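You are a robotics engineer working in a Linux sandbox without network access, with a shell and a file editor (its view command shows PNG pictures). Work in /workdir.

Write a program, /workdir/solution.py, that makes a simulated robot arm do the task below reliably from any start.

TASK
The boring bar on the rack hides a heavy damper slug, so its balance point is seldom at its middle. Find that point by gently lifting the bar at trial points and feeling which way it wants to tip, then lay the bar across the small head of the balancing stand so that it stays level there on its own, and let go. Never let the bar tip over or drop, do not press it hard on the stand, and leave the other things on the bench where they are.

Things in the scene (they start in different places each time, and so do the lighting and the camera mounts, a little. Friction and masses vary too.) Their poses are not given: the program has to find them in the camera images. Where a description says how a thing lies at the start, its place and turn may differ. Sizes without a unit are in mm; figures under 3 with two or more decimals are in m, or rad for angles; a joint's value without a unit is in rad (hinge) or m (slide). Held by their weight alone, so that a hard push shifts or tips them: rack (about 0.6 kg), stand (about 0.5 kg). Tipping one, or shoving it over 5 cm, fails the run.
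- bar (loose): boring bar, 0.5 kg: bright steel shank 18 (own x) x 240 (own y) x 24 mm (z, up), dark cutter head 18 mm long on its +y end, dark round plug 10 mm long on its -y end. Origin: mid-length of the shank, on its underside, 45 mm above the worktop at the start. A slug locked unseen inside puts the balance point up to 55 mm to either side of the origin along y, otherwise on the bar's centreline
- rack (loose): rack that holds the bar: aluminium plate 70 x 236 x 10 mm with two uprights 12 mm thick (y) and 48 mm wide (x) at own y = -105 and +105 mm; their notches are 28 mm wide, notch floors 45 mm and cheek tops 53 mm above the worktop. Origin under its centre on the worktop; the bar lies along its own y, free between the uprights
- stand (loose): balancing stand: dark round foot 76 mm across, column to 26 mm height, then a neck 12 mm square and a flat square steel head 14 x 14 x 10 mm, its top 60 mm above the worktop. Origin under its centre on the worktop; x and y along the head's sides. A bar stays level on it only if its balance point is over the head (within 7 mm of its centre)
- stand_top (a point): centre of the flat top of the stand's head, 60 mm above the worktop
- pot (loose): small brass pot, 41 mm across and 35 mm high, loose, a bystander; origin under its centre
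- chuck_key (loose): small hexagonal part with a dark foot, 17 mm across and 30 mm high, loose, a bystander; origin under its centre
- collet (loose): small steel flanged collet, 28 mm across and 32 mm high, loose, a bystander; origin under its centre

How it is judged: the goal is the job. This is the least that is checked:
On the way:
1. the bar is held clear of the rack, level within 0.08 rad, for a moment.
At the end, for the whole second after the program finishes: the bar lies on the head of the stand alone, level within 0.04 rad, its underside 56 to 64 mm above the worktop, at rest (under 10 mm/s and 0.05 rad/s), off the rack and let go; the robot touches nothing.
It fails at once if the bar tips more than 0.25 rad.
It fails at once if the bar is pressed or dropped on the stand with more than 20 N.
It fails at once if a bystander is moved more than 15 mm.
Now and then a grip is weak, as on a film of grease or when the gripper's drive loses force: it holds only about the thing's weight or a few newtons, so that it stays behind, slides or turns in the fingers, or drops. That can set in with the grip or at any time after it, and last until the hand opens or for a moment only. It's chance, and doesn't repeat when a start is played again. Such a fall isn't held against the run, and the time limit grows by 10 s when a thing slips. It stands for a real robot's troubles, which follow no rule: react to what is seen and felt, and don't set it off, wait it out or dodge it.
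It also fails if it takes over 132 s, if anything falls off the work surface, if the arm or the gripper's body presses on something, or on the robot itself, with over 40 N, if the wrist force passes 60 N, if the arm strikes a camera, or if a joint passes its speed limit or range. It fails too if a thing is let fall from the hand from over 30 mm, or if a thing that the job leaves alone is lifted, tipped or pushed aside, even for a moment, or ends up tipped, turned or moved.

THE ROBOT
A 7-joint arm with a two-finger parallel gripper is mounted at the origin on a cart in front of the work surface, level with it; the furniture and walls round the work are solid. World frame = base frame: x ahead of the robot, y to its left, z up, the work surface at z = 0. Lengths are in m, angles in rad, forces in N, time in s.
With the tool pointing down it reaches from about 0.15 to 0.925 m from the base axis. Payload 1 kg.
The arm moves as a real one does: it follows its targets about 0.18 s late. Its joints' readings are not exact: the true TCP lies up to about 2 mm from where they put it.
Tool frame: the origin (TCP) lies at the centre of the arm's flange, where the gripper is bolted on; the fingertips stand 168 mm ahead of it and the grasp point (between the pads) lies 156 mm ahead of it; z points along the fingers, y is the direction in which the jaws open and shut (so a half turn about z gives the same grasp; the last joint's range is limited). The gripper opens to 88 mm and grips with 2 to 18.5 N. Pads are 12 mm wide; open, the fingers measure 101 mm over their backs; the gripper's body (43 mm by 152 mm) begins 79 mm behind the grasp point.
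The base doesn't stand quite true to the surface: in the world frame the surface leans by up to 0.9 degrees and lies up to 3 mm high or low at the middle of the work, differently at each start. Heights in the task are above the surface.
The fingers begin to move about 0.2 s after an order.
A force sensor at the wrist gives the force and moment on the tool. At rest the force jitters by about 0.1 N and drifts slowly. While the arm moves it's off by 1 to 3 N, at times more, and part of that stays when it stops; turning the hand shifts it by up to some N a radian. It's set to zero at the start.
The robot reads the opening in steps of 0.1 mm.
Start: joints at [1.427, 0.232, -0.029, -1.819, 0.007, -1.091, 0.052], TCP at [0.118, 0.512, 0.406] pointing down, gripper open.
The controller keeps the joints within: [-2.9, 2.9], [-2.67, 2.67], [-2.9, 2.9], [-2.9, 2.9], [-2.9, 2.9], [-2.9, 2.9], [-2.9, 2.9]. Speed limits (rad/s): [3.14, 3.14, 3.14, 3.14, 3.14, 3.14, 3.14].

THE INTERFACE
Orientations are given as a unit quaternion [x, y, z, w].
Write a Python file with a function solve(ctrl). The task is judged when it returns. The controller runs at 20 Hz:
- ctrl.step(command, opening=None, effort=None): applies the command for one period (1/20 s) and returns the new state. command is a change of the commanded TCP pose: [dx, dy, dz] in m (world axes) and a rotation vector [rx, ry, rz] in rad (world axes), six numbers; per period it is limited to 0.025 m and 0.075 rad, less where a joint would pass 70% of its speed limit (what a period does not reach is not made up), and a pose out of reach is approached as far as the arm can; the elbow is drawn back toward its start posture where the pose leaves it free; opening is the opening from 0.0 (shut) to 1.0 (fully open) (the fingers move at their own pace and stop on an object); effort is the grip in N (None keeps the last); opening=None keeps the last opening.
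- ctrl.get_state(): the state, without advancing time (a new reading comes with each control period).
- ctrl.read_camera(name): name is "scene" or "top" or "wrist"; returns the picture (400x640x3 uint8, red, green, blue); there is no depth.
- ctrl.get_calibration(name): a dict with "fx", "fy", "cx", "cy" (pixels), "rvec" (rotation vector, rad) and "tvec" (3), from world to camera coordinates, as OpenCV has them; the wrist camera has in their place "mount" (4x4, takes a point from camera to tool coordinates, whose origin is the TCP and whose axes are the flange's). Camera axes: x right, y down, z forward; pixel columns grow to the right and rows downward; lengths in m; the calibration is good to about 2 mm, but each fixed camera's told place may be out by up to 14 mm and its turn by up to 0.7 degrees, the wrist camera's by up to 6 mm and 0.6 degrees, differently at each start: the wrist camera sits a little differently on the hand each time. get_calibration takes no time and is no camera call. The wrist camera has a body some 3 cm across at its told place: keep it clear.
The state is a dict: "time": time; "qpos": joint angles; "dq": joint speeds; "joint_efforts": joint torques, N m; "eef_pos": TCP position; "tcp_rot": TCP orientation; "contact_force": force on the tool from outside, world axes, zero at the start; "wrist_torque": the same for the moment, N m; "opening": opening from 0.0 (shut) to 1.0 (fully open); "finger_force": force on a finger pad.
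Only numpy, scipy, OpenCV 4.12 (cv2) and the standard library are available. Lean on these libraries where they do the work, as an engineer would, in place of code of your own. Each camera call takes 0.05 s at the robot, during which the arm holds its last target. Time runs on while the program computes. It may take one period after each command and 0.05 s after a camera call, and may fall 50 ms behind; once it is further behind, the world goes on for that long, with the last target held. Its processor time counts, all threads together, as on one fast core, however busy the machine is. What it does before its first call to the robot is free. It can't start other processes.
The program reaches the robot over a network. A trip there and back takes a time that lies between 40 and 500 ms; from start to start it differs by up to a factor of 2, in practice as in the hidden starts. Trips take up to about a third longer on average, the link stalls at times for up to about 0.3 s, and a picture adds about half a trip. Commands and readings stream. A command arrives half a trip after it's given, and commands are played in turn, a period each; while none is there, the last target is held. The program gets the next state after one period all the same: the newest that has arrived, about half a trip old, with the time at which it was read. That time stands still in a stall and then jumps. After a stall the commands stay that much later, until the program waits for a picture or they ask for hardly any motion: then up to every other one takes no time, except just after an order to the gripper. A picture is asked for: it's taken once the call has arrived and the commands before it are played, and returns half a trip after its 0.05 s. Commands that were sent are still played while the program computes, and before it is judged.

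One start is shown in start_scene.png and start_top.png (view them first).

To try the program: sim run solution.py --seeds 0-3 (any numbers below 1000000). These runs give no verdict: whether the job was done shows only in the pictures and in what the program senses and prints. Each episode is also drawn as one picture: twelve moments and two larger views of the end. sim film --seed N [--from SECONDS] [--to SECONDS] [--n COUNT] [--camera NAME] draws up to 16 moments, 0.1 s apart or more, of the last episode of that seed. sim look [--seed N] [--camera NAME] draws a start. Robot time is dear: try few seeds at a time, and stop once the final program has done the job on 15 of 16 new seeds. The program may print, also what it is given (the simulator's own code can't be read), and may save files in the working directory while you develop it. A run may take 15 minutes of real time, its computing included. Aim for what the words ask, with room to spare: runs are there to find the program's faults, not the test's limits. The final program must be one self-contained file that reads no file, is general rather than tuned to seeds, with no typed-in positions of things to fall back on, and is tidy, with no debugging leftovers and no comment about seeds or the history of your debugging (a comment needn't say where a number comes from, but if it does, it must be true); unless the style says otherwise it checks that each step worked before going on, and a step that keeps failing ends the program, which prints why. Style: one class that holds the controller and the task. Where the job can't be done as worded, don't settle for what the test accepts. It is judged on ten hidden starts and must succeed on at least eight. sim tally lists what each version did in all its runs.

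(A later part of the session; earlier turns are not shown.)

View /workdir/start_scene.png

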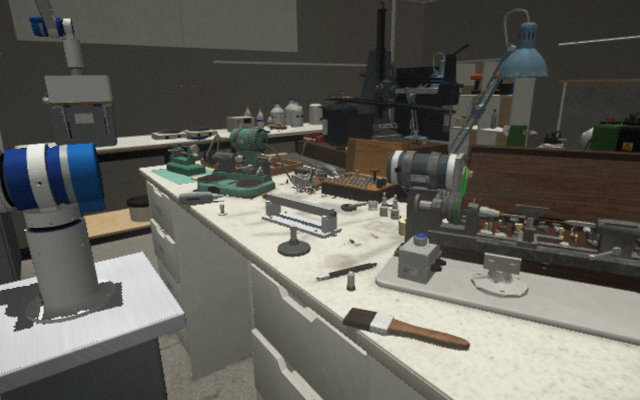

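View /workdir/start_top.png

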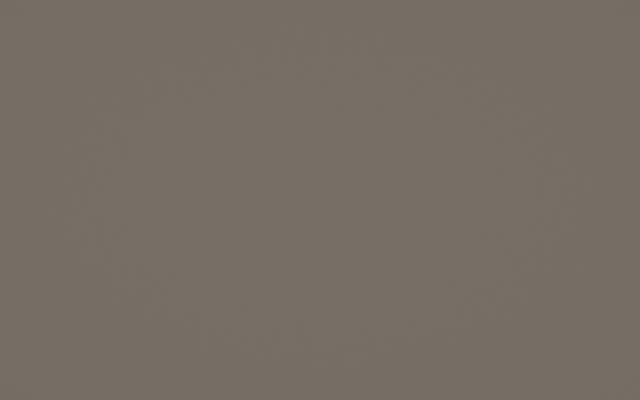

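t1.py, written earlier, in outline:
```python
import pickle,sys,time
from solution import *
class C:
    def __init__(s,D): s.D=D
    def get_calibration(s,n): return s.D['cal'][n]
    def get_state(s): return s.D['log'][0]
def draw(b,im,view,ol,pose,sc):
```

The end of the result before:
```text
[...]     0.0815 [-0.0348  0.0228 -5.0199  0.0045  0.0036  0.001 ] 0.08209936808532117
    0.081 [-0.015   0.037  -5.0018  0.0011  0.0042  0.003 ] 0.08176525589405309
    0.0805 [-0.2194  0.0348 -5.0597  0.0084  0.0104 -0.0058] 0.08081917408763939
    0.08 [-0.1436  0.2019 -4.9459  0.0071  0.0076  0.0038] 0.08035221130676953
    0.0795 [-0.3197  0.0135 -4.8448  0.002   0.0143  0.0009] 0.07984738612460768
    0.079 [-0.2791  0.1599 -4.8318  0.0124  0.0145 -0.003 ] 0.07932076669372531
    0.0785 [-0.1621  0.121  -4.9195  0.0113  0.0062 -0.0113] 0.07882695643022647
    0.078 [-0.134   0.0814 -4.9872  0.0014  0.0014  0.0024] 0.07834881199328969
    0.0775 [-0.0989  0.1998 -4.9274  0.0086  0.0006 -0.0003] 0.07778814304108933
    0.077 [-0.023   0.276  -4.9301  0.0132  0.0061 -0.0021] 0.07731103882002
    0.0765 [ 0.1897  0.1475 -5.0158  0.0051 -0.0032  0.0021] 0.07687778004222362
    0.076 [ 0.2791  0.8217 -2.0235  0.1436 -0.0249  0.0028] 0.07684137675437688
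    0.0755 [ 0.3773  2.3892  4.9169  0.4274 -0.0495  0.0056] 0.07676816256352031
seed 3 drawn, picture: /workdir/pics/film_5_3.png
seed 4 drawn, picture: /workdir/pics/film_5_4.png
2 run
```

```bash
cd /workdir; cat > t2.py <<'E'
from t1 import *
np.set_printoptions(precision=2,suppress=True,linewidth=200)
for name in sys.argv[1:]:
    D,b,P,V=load(name); V=V[:5]
    L=D['log'];T=np.array([l['time'] for l in L])
    for p in P[:5]:
        i=np.searchsorted(T,p[2]['time'])
        print([(round(L[k]['time'],2),float(np.round(L[k]['qpos'][6],4)),float(abs(L[k]['dq']).max().round(3))) for k in (i-5,i-3,i-1,i,i+1,i+2,i+3)])
    m=b.match_worktop(V,22)
    sp=np.r_[[.003]*3,[.006]*3,.01,.01,.002,np.tile([.0003]*3+[.001,.001,.005],5)]
    def res(x):
        b.set_corrections(x[:9]);B=[np.linalg.inv(b.projection((None,v[1]@frame(e[3:],e[:3])))[:,[0,1,3]]) for v,e in zip(V,x[9:].reshape(-1,6))]
        g=np.concatenate([(cv2.perspectiveTransform(a,B[i])-cv2.perspectiveTransform(c,B[j])).ravel()/.0003 for i,j,a,c in m])
        return np.r_[x/sp,np.sign(g)*np.sqrt(np.log1p(g*g))]
    x=least_squares(res,sp*0,x_scale=sp).x
    print(x[:9]*1000,np.median(abs(res(x)))*.3);print(x[9:].reshape(-1,6)*1000)
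E
python3 t2.py b0 b1 a0 a1;python3 -c "
import cv2,numpy as np,pickle
D=pickle.load(open(f'd/b1.pkl','rb')); I=[p[1][...,::-1] for p in D['pics']];print(len(I))
I=I[:12]+I[-3:]
cv2.imwrite('m.png',np.vstack([np.hstack(I[i:i+3]) for i in range(0,15,3)]))
for l in D['log']:
  if l['tag'] in('close0','lift0','down0','rel'): print(l['tag'],round(l['time'],2),(l['eef_pos'][2]*1000).round(2),(l['cmd'][2]*1000).round(2),l['contact_force'].round(1),l['wrist_torque'].round(2),round(l['opening']*88,1),round(l['finger_force'],1))
" | awk 'NR%2'
```

View /workdir/m.png

```text
[(3.98, 1.4647, 0.198), (4.07, 1.4788, 0.168), (4.17, 1.4904, 0.143), (4.8, 1.5174, 0.024), (4.89, 1.5179, 0.008), (4.93, 1.518, 0.006), (4.96, 1.518, 0.005)]
[(7.22, 0.2294, 0.413), (7.32, 0.1975, 0.284), (7.43, 0.1743, 0.123), (8.13, 0.1611, 0.004), (8.17, 0.1611, 0.004), (8.22, 0.1612, 0.004), (8.28, 0.1611, 0.004)]
[(10.54, -1.141, 0.391), (10.64, -1.1732, 0.251), (10.73, -1.1905, 0.132), (11.43, -1.2105, 0.006), (12.36, -1.2113, 0.001), (12.44, -1.2112, 0.001), (12.49, -1.2113, 0.001)]
[(13.99, -1.4212, 0.333), (14.09, -1.4374, 0.218), (14.19, -1.4468, 0.102), (14.85, -1.456, 0.006), (14.88, -1.456, 0.005), (14.94, -1.456, 0.004), (14.97, -1.456, 0.002)]
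[(16.25, -1.6345, 0.401), (16.36, -1.6464, 0.249), (16.44, -1.6512, 0.12), (17.11, -1.6535, 0.002), (17.57, -1.653, 0.004), (17.62, -1.6529, 0.002), (17.64, -1.653, 0.002)]
[ -1.01  -0.56   0.65   3.     1.18   8.47   3.9  -15.01   0.26] 0.11754682321520105
[[-0.11 -0.01 -0.13 -0.   -0.25  0.49]
 [ 0.1   0.11 -0.12 -0.04 -0.21  1.32]
 [ 0.06 -0.2   0.45  0.89  0.06  0.86]
 [-0.07  0.12 -0.18 -0.92 -0.27  1.79]
 [ 0.02 -0.03 -0.01 -0.02  0.75  0.83]]
[(3.97, 1.4693, 0.191), (3.97, 1.4693, 0.191), (4.17, 1.4927, 0.144), (4.91, 1.5177, 0.026), (5.0, 1.5182, 0.01), (5.05, 1.5183, 0.005), (5.09, 1.5184, 0.004)]
[(7.33, 0.2052, 0.317), (7.44, 0.1792, 0.163), (7.55, 0.1678, 0.061), (8.12, 0.1613, 0.001), (8.18, 0.1613, 0.004), (8.22, 0.1613, 0.005), (8.28, 0.1613, 0.005)]
[(10.49, -1.1509, 0.351), (10.62, -1.1856, 0.169), (10.73, -1.198, 0.074), (11.3, -1.2103, 0.01), (12.21, -1.2112, 0.001), (12.26, -1.2112, 0.002), (12.3, -1.2112, 0.001)]
[(13.91, -1.4903, 0.157), (14.0, -1.498, 0.088), (14.08, -1.5017, 0.036), (14.68, -1.5054, 0.001), (14.73, -1.5055, 0.001), (14.79, -1.5054, 0.001), (14.84, -1.5055, 0.002)]
[(16.33, -1.3997, 0.258), (16.45, -1.3909, 0.109), (16.55, -1.3878, 0.04), (17.11, -1.3864, 0.004), (17.57, -1.3867, 0.005), (17.62, -1.3867, 0.003), (17.65, -1.3867, 0.002)]
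[-0.13  0.86 -0.21  4.12 -2.27 12.49 -2.91  6.65 -0.18] 0.27050228246990876
[[-0.17  0.07 -0.21  0.07 -0.01  2.05]
 [ 0.23  0.1   0.05  0.18 -0.48  1.98]
 [-0.11 -0.13  0.39  1.2  -0.01  1.87]
 [ 0.09 -0.03 -0.25 -0.63  0.47  1.59]
 [-0.05 -0.01  0.01 -0.85  0.15  1.3 ]]
[(5.66, 0.0325, 0.1), (5.76, 0.0355, 0.097), (5.86, 0.0384, 0.094), (6.62, 0.0536, 0.006), (6.67, 0.0537, 0.004), (6.72, 0.0538, 0.003), (6.78, 0.0538, 0.002)]
[(10.72, -1.3177, 0.028), (10.8, -1.3182, 0.026), (10.9, -1.3188, 0.025), (11.69, -1.3221, 0.002), (11.74, -1.322, 0.002), (11.78, -1.3221, 0.002), (11.82, -1.3221, 0.001)]
[(13.45, -1.3257, 0.013), (13.59, -1.3264, 0.012), (13.69, -1.3268, 0.012), (14.46, -1.3292, 0.004), (14.52, -1.3293, 0.004), (14.56, -1.3293, 0.004), (14.61, -1.3293, 0.003)]
[(21.67, 1.4313, 0.087), (21.76, 1.4348, 0.084), (21.87, 1.4387, 0.082), (22.62, 1.4578, 0.006), (22.65, 1.4579, 0.004), (22.73, 1.4579, 0.003), (22.78, 1.458, 0.002)]
15
close0 21.05 219.45 219.1 [ 0.2 -0.1  0.1] [ 0.01 -0.01 -0.  ] 36.9 0.0
close0 21.16 219.47 219.1 [ 0.1 -0.1  0.3] [ 0. -0.  0.] 36.9 0.0
close0 21.27 219.45 219.1 [0.1 0.  0.2] [-0.    0.    0.01] 36.9 0.0
close0 21.37 219.46 219.1 [0.1 0.  0.2] [0.01 0.   0.01] 36.9 0.0
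close0 21.46 219.47 219.1 [ 0.2 -0.   0.2] [-0.01  0.01  0.01] 36.9 0.0
close0 21.57 219.49 219.1 [0.1 0.  0.2] [-0.01 -0.01  0.  ] 30.7 0.0
close0 21.67 219.5 219.1 [ 0.3 -0.1 -2. ] [-0.03  0.01  0.04] 17.9 18.3
close0 21.77 219.5 219.1 [0.4 0.  0.4] [-0.   -0.01  0.03] 17.9 18.4
close0 21.83 219.49 219.1 [0.3 0.  0.6] [ 0.01 -0.01  0.03] 17.9 18.4
close0 21.97 219.47 219.1 [ 0.3 -0.   0.6] [ 0.01 -0.01  0.04] 17.9 18.4
close0 22.07 219.46 219.1 [ 0.3 -0.   0.5] [ 0.   -0.01  0.03] 17.9 18.4
close0 22.15 219.48 219.1 [0.4 0.  0.5] [ 0.01 -0.01  0.03] 17.9 18.4
close0 22.27 219.46 219.1 [0.4 0.  0.4] [ 0.01 -0.    0.04] 17.9 18.4
close0 22.36 219.47 219.1 [0.3 0.1 0.5] [ 0.01 -0.    0.03] 17.9 18.4
close0 22.46 219.5 219.1 [0.3 0.1 0.5] [-0.    0.    0.03] 17.9 18.4
close0 22.56 219.49 219.1 [0.2 0.1 0.5] [ 0.01 -0.    0.04] 17.9 18.4
close0 22.66 219.48 219.1 [0.3 0.1 0.5] [ 0.01 -0.01  0.04] 17.9 18.4
close0 22.74 219.49 219.1 [0.3 0.1 0.6] [0.   0.01 0.03] 17.9 18.4
close0 22.87 219.5 219.1 [0.2 0.2 0.6] [ 0.02 -0.    0.04] 17.9 18.4
close0 22.97 219.47 219.1 [0.3 0.1 0.6] [0.01 0.01 0.03] 17.9 18.4
close0 23.06 219.48 219.1 [0.2 0.2 0.6] [0.02 0.01 0.03] 17.9 18.4
close0 23.18 219.47 219.1 [0.3 0.1 0.6] [0.02 0.02 0.04] 17.9 18.4
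close0 23.26 219.47 219.1 [0.2 0.1 0.8] [0.02 0.02 0.04] 17.9 18.4
close0 23.37 219.47 219.1 [0.1 0.  0.7] [0.03 0.02 0.03] 17.9 18.4
close0 23.48 219.47 219.1 [0.1 0.1 0.9] [0.02 0.03 0.03] 17.9 18.4
close0 23.57 219.47 219.1 [0.1 0.1 0.8] [0.02 0.03 0.03] 17.9 18.4
lift0 24.21 219.48 219.1 [-0.1  0.2  1.1] [0.04 0.05 0.04] 17.9 18.4
lift0 24.3 219.46 219.1 [-0.1  0.2  1.1] [0.04 0.08 0.02] 17.9 18.4
lift0 24.4 219.47 219.1 [-0.1  0.2  1.2] [0.03 0.07 0.02] 17.9 18.4
lift0 24.5 219.44 219.1 [-0.2  0.3  1.2] [0.05 0.08 0.02] 17.9 18.4
lift0 24.6 219.44 219.1 [-0.2  0.4  1. ] [0.07 0.06 0.04] 17.9 18.4
lift0 24.7 219.48 219.1 [0.  0.3 0.1] [0.04 0.05 0.04] 17.9 18.4
lift0 24.81 219.48 219.1 [ 0.6 -0.  -2.5] [ 0.01 -0.07  0.01] 17.9 18.3
lift0 24.88 219.52 223.1 [ 0.3 -0.  -3.5] [ 0.03 -0.06 -0.02] 17.9 18.3
lift0 25.0 220.54 223.1 [ 0.  -0.2 -4.5] [-0.11 -0.01  0.01] 17.9 18.3
lift0 25.09 221.47 223.1 [ 0.2 -0.3 -5. ] [-0.15  0.01  0.01] 17.9 18.3
lift0 25.21 222.54 223.1 [ 0.5  0.2 -5. ] [-0.15 -0.02 -0.  ] 17.9 18.3
lift0 25.3 223.04 223.1 [ 0.2 -0.1 -5.2] [-0.15 -0.01  0.01] 17.9 18.3
lift0 25.4 223.23 223.1 [ 0.1 -0.2 -5.2] [-0.15  0.    0.01] 17.9 18.3
lift0 25.5 223.36 223.1 [ 0.1 -0.3 -5.2] [-0.16 -0.   -0.  ] 17.9 18.3
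lift0 25.6 223.41 223.1 [ 0.1 -0.2 -5.1] [-0.15  0.   -0.  ] 17.9 18.3
lift0 25.68 223.42 223.1 [ 0.2 -0.2 -5.1] [-0.14 -0.01  0.01] 17.9 18.3
lift0 25.77 223.44 223.1 [ 0.3 -0.2 -5.1] [-0.16 -0.02  0.01] 17.9 18.3
lift0 25.88 223.47 223.1 [ 0.3 -0.2 -5.1] [-0.16 -0.    0.  ] 17.9 18.3
lift0 25.98 223.51 223.1 [ 0.2 -0.2 -5. ] [-0.15 -0.01  0.01] 17.9 18.3
lift0 26.1 223.49 223.1 [ 0.2 -0.1 -5.1] [-0.15 -0.01  0.01] 17.9 18.3
lift0 26.19 223.51 223.1 [ 0.3 -0.1 -5.1] [-0.15  0.   -0.01] 17.9 18.3
lift0 26.3 223.51 223.1 [ 0.4 -0.  -5.1] [-0.15 -0.02 -0.01] 17.9 18.3
lift0 26.41 223.55 223.1 [ 0.3 -0.1 -5.1] [-0.15 -0.01  0.01] 17.9 18.3
lift0 26.49 223.53 223.1 [ 0.2  0.  -5.1] [-0.15  0.01  0.  ] 17.9 18.3
lift0 26.6 223.56 223.1 [ 0.3 -0.1 -5.1] [-0.16 -0.01  0.01] 17.9 18.3
lift0 26.68 223.55 223.1 [ 0.3 -0.  -5.1] [-0.15 -0.    0.01] 17.9 18.3
lift0 26.8 223.55 223.1 [ 0.3 -0.1 -5.1] [-0.16  0.01  0.  ] 17.9 18.3
lift0 26.9 223.58 223.1 [ 0.2 -0.1 -5.1] [-0.15 -0.    0.01] 17.9 18.3
lift0 27.0 223.57 223.1 [ 0.3 -0.  -5.1] [-0.15 -0.    0.01] 17.9 18.3
lift0 27.1 223.59 223.1 [ 0.2  0.  -5.1] [-0.16 -0.01 -0.01] 17.9 18.3
lift0 27.17 223.63 223.1 [ 0.3  0.1 -5.1] [-0.15 -0.    0.02] 17.9 18.3
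lift0 27.3 224.2 227.1 [ 0.3  0.  -5. ] [-0.16 -0.02 -0.  ] 17.9 18.3
lift0 27.4 225.14 227.1 [ 0.3  0.  -5.1] [-0.14 -0.02  0.01] 17.9 18.3
lift0 27.5 226.1 227.1 [ 0.4 -0.2 -5. ] [-0.15 -0.    0.  ] 17.9 18.3
lift0 27.6 226.86 227.1 [ 0.1 -0.1 -4.9] [-0.16 -0.   -0.  ] 17.9 18.3
lift0 27.71 227.25 227.1 [ 0.4 -0.3 -5.1] [-0.16 -0.01  0.01] 17.9 18.3
lift0 27.79 227.38 227.1 [ 0.4 -0.2 -5.2] [-0.16 -0.01  0.01] 17.9 18.3
lift0 27.9 227.41 227.1 [ 0.3 -0.2 -5. ] [-0.15 -0.01  0.01] 17.9 18.3
lift0 28.01 227.45 227.1 [ 0.3 -0.2 -5.1] [-0.16 -0.01  0.01] 17.9 18.3
lift0 28.11 227.47 227.1 [ 0.3 -0.3 -5.1] [-0.17 -0.   -0.  ] 17.9 18.3
lift0 28.21 227.45 227.1 [ 0.2 -0.3 -5.1] [-0.15  0.01 -0.  ] 17.9 18.3
lift0 28.28 227.45 227.1 [ 0.2 -0.3 -5.1] [-0.16 -0.    0.  ] 17.9 18.3
lift0 28.39 227.46 227.1 [ 0.3 -0.3 -5.1] [-0.15 -0.01 -0.  ] 17.9 18.3
lift0 28.5 227.47 227.1 [ 0.4 -0.3 -5.1] [-0.16 -0.    0.01] 17.9 18.3
lift0 28.6 227.46 227.1 [ 0.3 -0.3 -5. ] [-0.16  0.    0.  ] 17.9 18.3
lift0 28.7 227.47 227.1 [ 0.3 -0.3 -5. ] [-0.17  0.   -0.01] 17.9 18.3
lift0 28.8 227.47 227.1 [ 0.2 -0.3 -5.1] [-0.16  0.   -0.  ] 17.9 18.3
lift0 28.89 227.47 227.1 [ 0.2 -0.3 -5.1] [-0.16 -0.01 -0.  ] 17.9 18.3
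lift0 29.0 227.5 227.1 [ 0.3 -0.3 -5.1] [-0.17 -0.   -0.  ] 17.9 18.3
lift0 29.1 227.49 227.1 [ 0.3 -0.2 -5. ] [-0.16 -0.   -0.01] 17.9 18.3
lift0 29.21 227.51 227.1 [ 0.3 -0.2 -5.1] [-0.16 -0.    0.  ] 17.9 18.3
lift0 29.29 227.5 227.1 [ 0.3 -0.2 -5.1] [-0.16 -0.01  0.01] 17.9 18.3
lift0 29.4 227.5 227.1 [ 0.2 -0.3 -5.2] [-0.16  0.    0.01] 17.9 18.3
lift0 29.5 227.5 227.1 [ 0.3 -0.2 -5.1] [-0.16 -0.01  0.01] 17.9 18.3
lift0 30.13 227.51 227.1 [ 0.1 -0.2 -5.2] [-0.17 -0.   -0.01] 17.9 18.3
down0 30.23 227.51 227.1 [ 0.2 -0.3 -5.2] [-0.15  0.    0.01] 17.9 18.3
down0 30.34 227.5 227.1 [ 0.2 -0.3 -5.2] [-0.15  0.    0.01] 17.9 18.3
down0 30.43 227.54 227.1 [ 0.2 -0.3 -5.3] [-0.15  0.    0.  ] 17.9 18.3
down0 30.5 227.55 227.1 [ 0.2 -0.2 -5.3] [-0.14 -0.01  0.01] 17.9 18.3
down0 30.62 227.59 227.1 [ 0.2 -0.1 -5.2] [-0.16  0.01 -0.01] 17.9 18.3
down0 30.73 227.53 227.1 [ 0.1 -0.1 -5.1] [-0.16  0.01  0.01] 17.9 18.3
down0 30.83 227.45 227.1 [ 0.1  0.  -4.9] [-0.14 -0.02  0.01] 17.9 18.3
down0 30.93 226.73 227.1 [ 0.2 -0.1 -5.1] [-0.15  0.   -0.01] 17.9 18.3
down0 31.03 225.54 227.1 [ 0.1 -0.1 -5.2] [-0.16 -0.02  0.  ] 17.9 18.3
down0 31.13 224.07 227.1 [ 0.6 -0.1 -5.1] [-0.15 -0.01  0.  ] 17.9 18.3
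down0 31.24 222.62 219.1 [ 0.4 -0.4 -5.1] [-0.17 -0.    0.01] 17.9 18.3
down0 31.34 221.53 219.1 [ 0.3 -0.2 -5. ] [-0.17 -0.01 -0.01] 17.9 18.3
down0 31.43 220.77 219.1 [ 0.1 -0.1 -5. ] [-0.14 -0.01 -0.  ] 17.9 18.3
down0 31.53 220.17 219.1 [ 0.1 -0.3 -4.1] [-0.06  0.    0.02] 17.9 18.3
down0 31.63 219.89 219.1 [ 0.  -0.3 -3.9] [-0.05  0.02  0.01] 17.9 18.3
down0 31.73 219.75 219.1 [-0.  -0.6 -3.8] [-0.06  0.02  0.02] 17.9 18.3
down0 31.83 219.68 219.1 [ 0.2 -0.6 -3.7] [-0.07  0.01  0.01] 17.9 18.3
down0 31.93 219.66 219.1 [ 0.1 -0.7 -3.7] [-0.08  0.01  0.  ] 17.9 18.3
down0 32.01 219.62 219.1 [ 0.2 -0.7 -3.6] [-0.07  0.    0.  ] 17.9 18.3
down0 32.13 219.56 219.1 [ 0.1 -0.6 -3.6] [-0.06 -0.01 -0.01] 17.9 18.3
down0 32.23 219.53 219.1 [ 0.2 -0.7 -3.5] [-0.06 -0.01 -0.01] 17.9 18.3
down0 32.32 219.52 219.1 [ 0.3 -0.7 -3.6] [-0.07 -0.01 -0.02] 17.9 18.3
down0 32.43 219.52 219.1 [ 0.3 -0.7 -3.5] [-0.05 -0.03 -0.02] 17.9 18.3
down0 32.53 219.48 219.1 [ 0.3 -0.6 -3.5] [-0.06 -0.02 -0.02] 17.9 18.3
down0 32.62 219.51 219.1 [ 0.3 -0.6 -3.5] [-0.04 -0.02 -0.01] 17.9 18.3
down0 32.74 219.5 219.1 [ 0.2 -0.6 -3.5] [-0.07 -0.02 -0.01] 17.9 18.3
down0 32.83 219.52 219.1 [ 0.3 -0.7 -3.4] [-0.06 -0.04 -0.  ] 17.9 18.3
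down0 32.94 219.52 219.1 [ 0.2 -0.7 -3.5] [-0.08 -0.02 -0.02] 17.9 18.3
down0 33.02 219.5 219.1 [ 0.2 -0.5 -3. ] [-0.02 -0.02 -0.03] 18.1 4.6
down0 33.14 219.59 219.1 [ 0.2 -0.3  0.1] [-0. -0.  0.] 32.5 0.0
down0 33.23 219.55 219.1 [ 0.2 -0.3  0.1] [-0.01  0.01 -0.01] 36.3 0.0
down0 33.32 219.58 219.1 [ 0.3 -0.3  0.1] [-0.01 -0.01 -0.  ] 36.8 0.0
down0 33.44 219.57 219.1 [ 0.2 -0.2  0. ] [-0.01 -0.01  0.  ] 36.9 0.0
down0 33.53 219.56 219.1 [ 0.2 -0.1  0. ] [-0.02 -0.01  0.01] 36.9 0.0
down0 33.62 219.6 219.1 [ 0.2 -0.2 -0.1] [-0.01 -0.   -0.  ] 36.9 0.0
down0 33.73 219.55 219.1 [ 0.2 -0.3 -0.1] [-0.   -0.01  0.01] 36.9 0.0
down0 33.84 219.56 219.1 [ 0.3 -0.2 -0.1] [-0.   -0.01 -0.  ] 36.9 0.0
down0 33.93 219.59 219.1 [ 0.2 -0.1 -0. ] [-0.   -0.01 -0.  ] 36.9 0.0
down0 34.02 219.55 219.1 [ 0.3 -0.2 -0.1] [ 0.01 -0.02 -0.01] 36.9 0.0
down0 34.12 219.6 219.1 [ 0.3 -0.2 -0. ] [ 0.   -0.01  0.  ] 36.9 0.0
down0 34.23 219.57 219.1 [ 0.3 -0.2  0. ] [-0.01 -0.01  0.01] 36.9 0.0
down0 34.32 219.57 219.1 [ 0.4 -0.1  0. ] [ 0. -0. -0.] 36.9 0.0
down0 34.43 219.56 219.1 [ 0.2 -0.2 -0.1] [-0.   -0.    0.01] 36.9 0.0
down0 34.54 219.57 219.1 [ 0.3 -0.2 -0. ] [-0.   -0.01  0.01] 36.9 0.0
down0 34.62 219.58 219.1 [ 0.3 -0.2  0.1] [-0.01 -0.01 -0.01] 36.9 0.0
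down0 34.74 219.43 219.1 [ 0.3 -0.1 -0. ] [-0.02 -0.01 -0.  ] 36.9 0.0
down0 34.82 219.42 219.1 [ 0.2 -0.1 -0.2] [-0.01 -0.01  0.  ] 36.9 0.0
down0 34.93 219.39 219.1 [ 0.3 -0.2 -0. ] [-0.01 -0.   -0.  ] 36.9 0.0
down0 35.03 219.38 219.1 [ 0.4 -0.2  0.1] [-0.   -0.01 -0.  ] 36.9 0.0
down0 35.13 219.32 219.1 [ 0.1 -0.  -0.1] [-0.01 -0.01  0.01] 36.9 0.0
down0 35.24 219.07 219.1 [ 0.5 -0.4 -0.1] [ 0.   -0.01 -0.  ] 36.9 0.0
down0 35.33 219.06 219.1 [ 0.4 -0.5 -0.6] [-0.   -0.02  0.01] 36.9 0.0
down0 35.42 219.25 219.1 [ 0.  -0.1 -0. ] [ 0.   -0.01 -0.  ] 36.9 0.0
rel 81.5 232.72 231.41 [-1.9  0.3  5.6] [0.07 0.42 0.  ] 17.8 18.4
rel 81.62 232.68 231.41 [-1.9  0.4  5.5] [ 0.07  0.42 -0.  ] 17.8 18.4
rel 81.73 232.69 231.41 [-1.9  0.4  5.6] [0.05 0.42 0.  ] 17.8 18.4
rel 81.82 232.69 231.41 [-1.8  0.4  5.5] [ 0.06  0.42 -0.01] 17.8 18.4
rel 81.92 232.72 231.41 [-2.   0.4  5.6] [0.07 0.42 0.  ] 17.8 18.4
rel 82.03 232.41 231.41 [ 0.3  0.1 -0.4] [ 0.   -0.    0.01] 19.9 0.0
rel 82.12 231.58 231.41 [ 0.   0.  -0.1] [ 0.01 -0.    0.  ] 32.5 0.0
rel 82.23 231.24 231.41 [ 0.3 -0.1  0. ] [ 0.01 -0.01  0.01] 36.5 0.0
rel 82.34 231.19 231.41 [ 0.3 -0.2  0.1] [-0.01 -0.01  0.  ] 36.9 0.0
rel 82.4 231.12 231.41 [ 0.4 -0.1  0.1] [-0.   -0.01  0.  ] 36.9 0.0
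rel 82.5 231.06 231.41 [ 0.4 -0.  -0.1] [ 0.01 -0.01  0.  ] 36.9 0.0
rel 82.63 231.08 231.41 [ 0.4 -0.1 -0. ] [-0.   -0.02 -0.  ] 36.9 0.0
rel 82.73 231.04 231.41 [ 0.4 -0.1 -0. ] [-0.  0.  0.] 36.9 0.0
rel 82.82 231.09 231.41 [ 0.4 -0.1 -0.1] [-0.01 -0.02  0.  ] 36.9 0.0
rel 82.93 231.06 231.41 [ 0.4 -0.2  0. ] [-0. -0.  0.] 36.9 0.0
rel 83.01 231.06 231.41 [ 0.4 -0.1 -0. ] [-0.   -0.02  0.01] 36.9 0.0
rel 83.14 231.0 231.41 [ 0.4 -0.1 -0. ] [-0.01 -0.02 -0.01] 36.9 0.0
rel 83.24 231.07 231.41 [ 0.4 -0.1 -0. ] [-0.   -0.01  0.02] 36.9 0.0
rel 83.34 231.05 231.41 [ 0.3 -0.2 -0.1] [-0.01 -0.01  0.  ] 36.9 0.0
rel 83.42 231.05 231.41 [ 0.5 -0.2 -0.1] [ 0.01 -0.    0.  ] 36.9 0.0
rel 84.05 231.06 231.41 [ 0.4 -0.1 -0. ] [ 0.   -0.01  0.  ] 36.9 0.0
rel 84.16 231.07 231.41 [ 0.4 -0.1 -0.1] [-0.   -0.01  0.  ] 36.9 0.0
rel 84.26 231.06 231.41 [ 0.4 -0.2 -0.1] [-0.01 -0.01  0.  ] 36.9 0.0
rel 84.37 231.07 231.41 [ 0.4 -0.1 -0.1] [ 0.   -0.01  0.01] 36.9 0.0
rel 84.47 231.09 231.41 [ 0.3 -0.2 -0.1] [-0.01 -0.03  0.  ] 36.9 0.0
rel 84.57 231.05 231.41 [ 0.4 -0.1 -0. ] [ 0.01 -0.01 -0.  ] 36.9 0.0
rel 84.66 231.21 231.41 [ 0.1 -0.  -0.1] [ 0.   -0.01 -0.  ] 36.9 0.0
rel 84.75 233.22 231.41 [ 0.4 -0.3  0.3] [-0.01 -0.01  0.01] 36.9 0.0
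rel 84.86 238.28 231.41 [0.4 0.3 0. ] [ 0.   -0.01 -0.  ] 36.9 0.0
rel 84.96 244.45 231.41 [ 0.3 -0.  -0.2] [-0.01 -0.01  0.  ] 36.9 0.0
rel 85.03 249.59 231.41 [0.1 0.2 0.2] [ 0.   -0.01  0.01] 36.9 0.0
rel 85.14 257.71 231.41 [0.6 0.  0.2] [-0.01 -0.02  0.  ] 36.9 0.0
rel 85.27 267.82 231.41 [ 0.8  0.4 -0.2] [ 0.   -0.01 -0.  ] 36.9 0.0
rel 85.35 275.21 231.41 [ 0. -0.  0.] [-0.01 -0.02 -0.  ] 36.9 0.0
rel 85.43 282.95 231.41 [ 0.3 -0.2  0.3] [-0.02 -0.   -0.  ] 36.9 0.0
rel 85.56 295.02 231.41 [ 0.3 -0.3  0.4] [-0.   -0.01 -0.01] 36.9 0.0
rel 85.67 305.42 231.41 [-0.3  0.1 -0. ] [ 0.   -0.02 -0.  ] 36.9 0.0
rel 85.76 313.95 231.41 [-0.1 -0.   0.2] [-0.   -0.01  0.  ] 36.9 0.0
rel 85.87 323.53 231.41 [ 0.9 -0.6 -0.4] [-0.   -0.01 -0.  ] 36.9 0.0
rel 85.96 330.95 231.41 [ 0.4 -0.4 -0.5] [ 0.01 -0.02 -0.  ] 36.9 0.0
rel 86.05 337.58 231.41 [0.5 0.2 0. ] [-0.   -0.01  0.  ] 36.9 0.0
rel 86.17 344.75 355.91 [ 0.3 -0.2 -0.3] [ 0.   -0.02  0.  ] 36.9 0.0
rel 86.27 349.53 355.91 [ 0.1 -0.6 -0.2] [-0.01 -0.    0.  ] 36.9 0.0
rel 86.36 352.65 355.91 [0.7 0.1 0.1] [ 0.   -0.02 -0.  ] 36.9 0.0
rel 86.46 354.83 355.91 [ 0.1 -0.2  0.1] [-0.   -0.01  0.  ] 36.9 0.0
rel 86.56 355.69 355.91 [ 0.6  0.1 -0.2] [ 0.01 -0.02  0.02] 36.9 0.0
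Traceback (most recent call last):
  File "/workdir/t2.py", line 8, in <module>
    print([(round(L[k]['time'],2),float(np.round(L[k]['qpos'][6],4)),float(abs(L[k]['dq']).max().round(3))) for k in (i-5,i-3,i-1,i,i+1,i+2,i+3)])
                  ~^^^
IndexError: list index out of range
```

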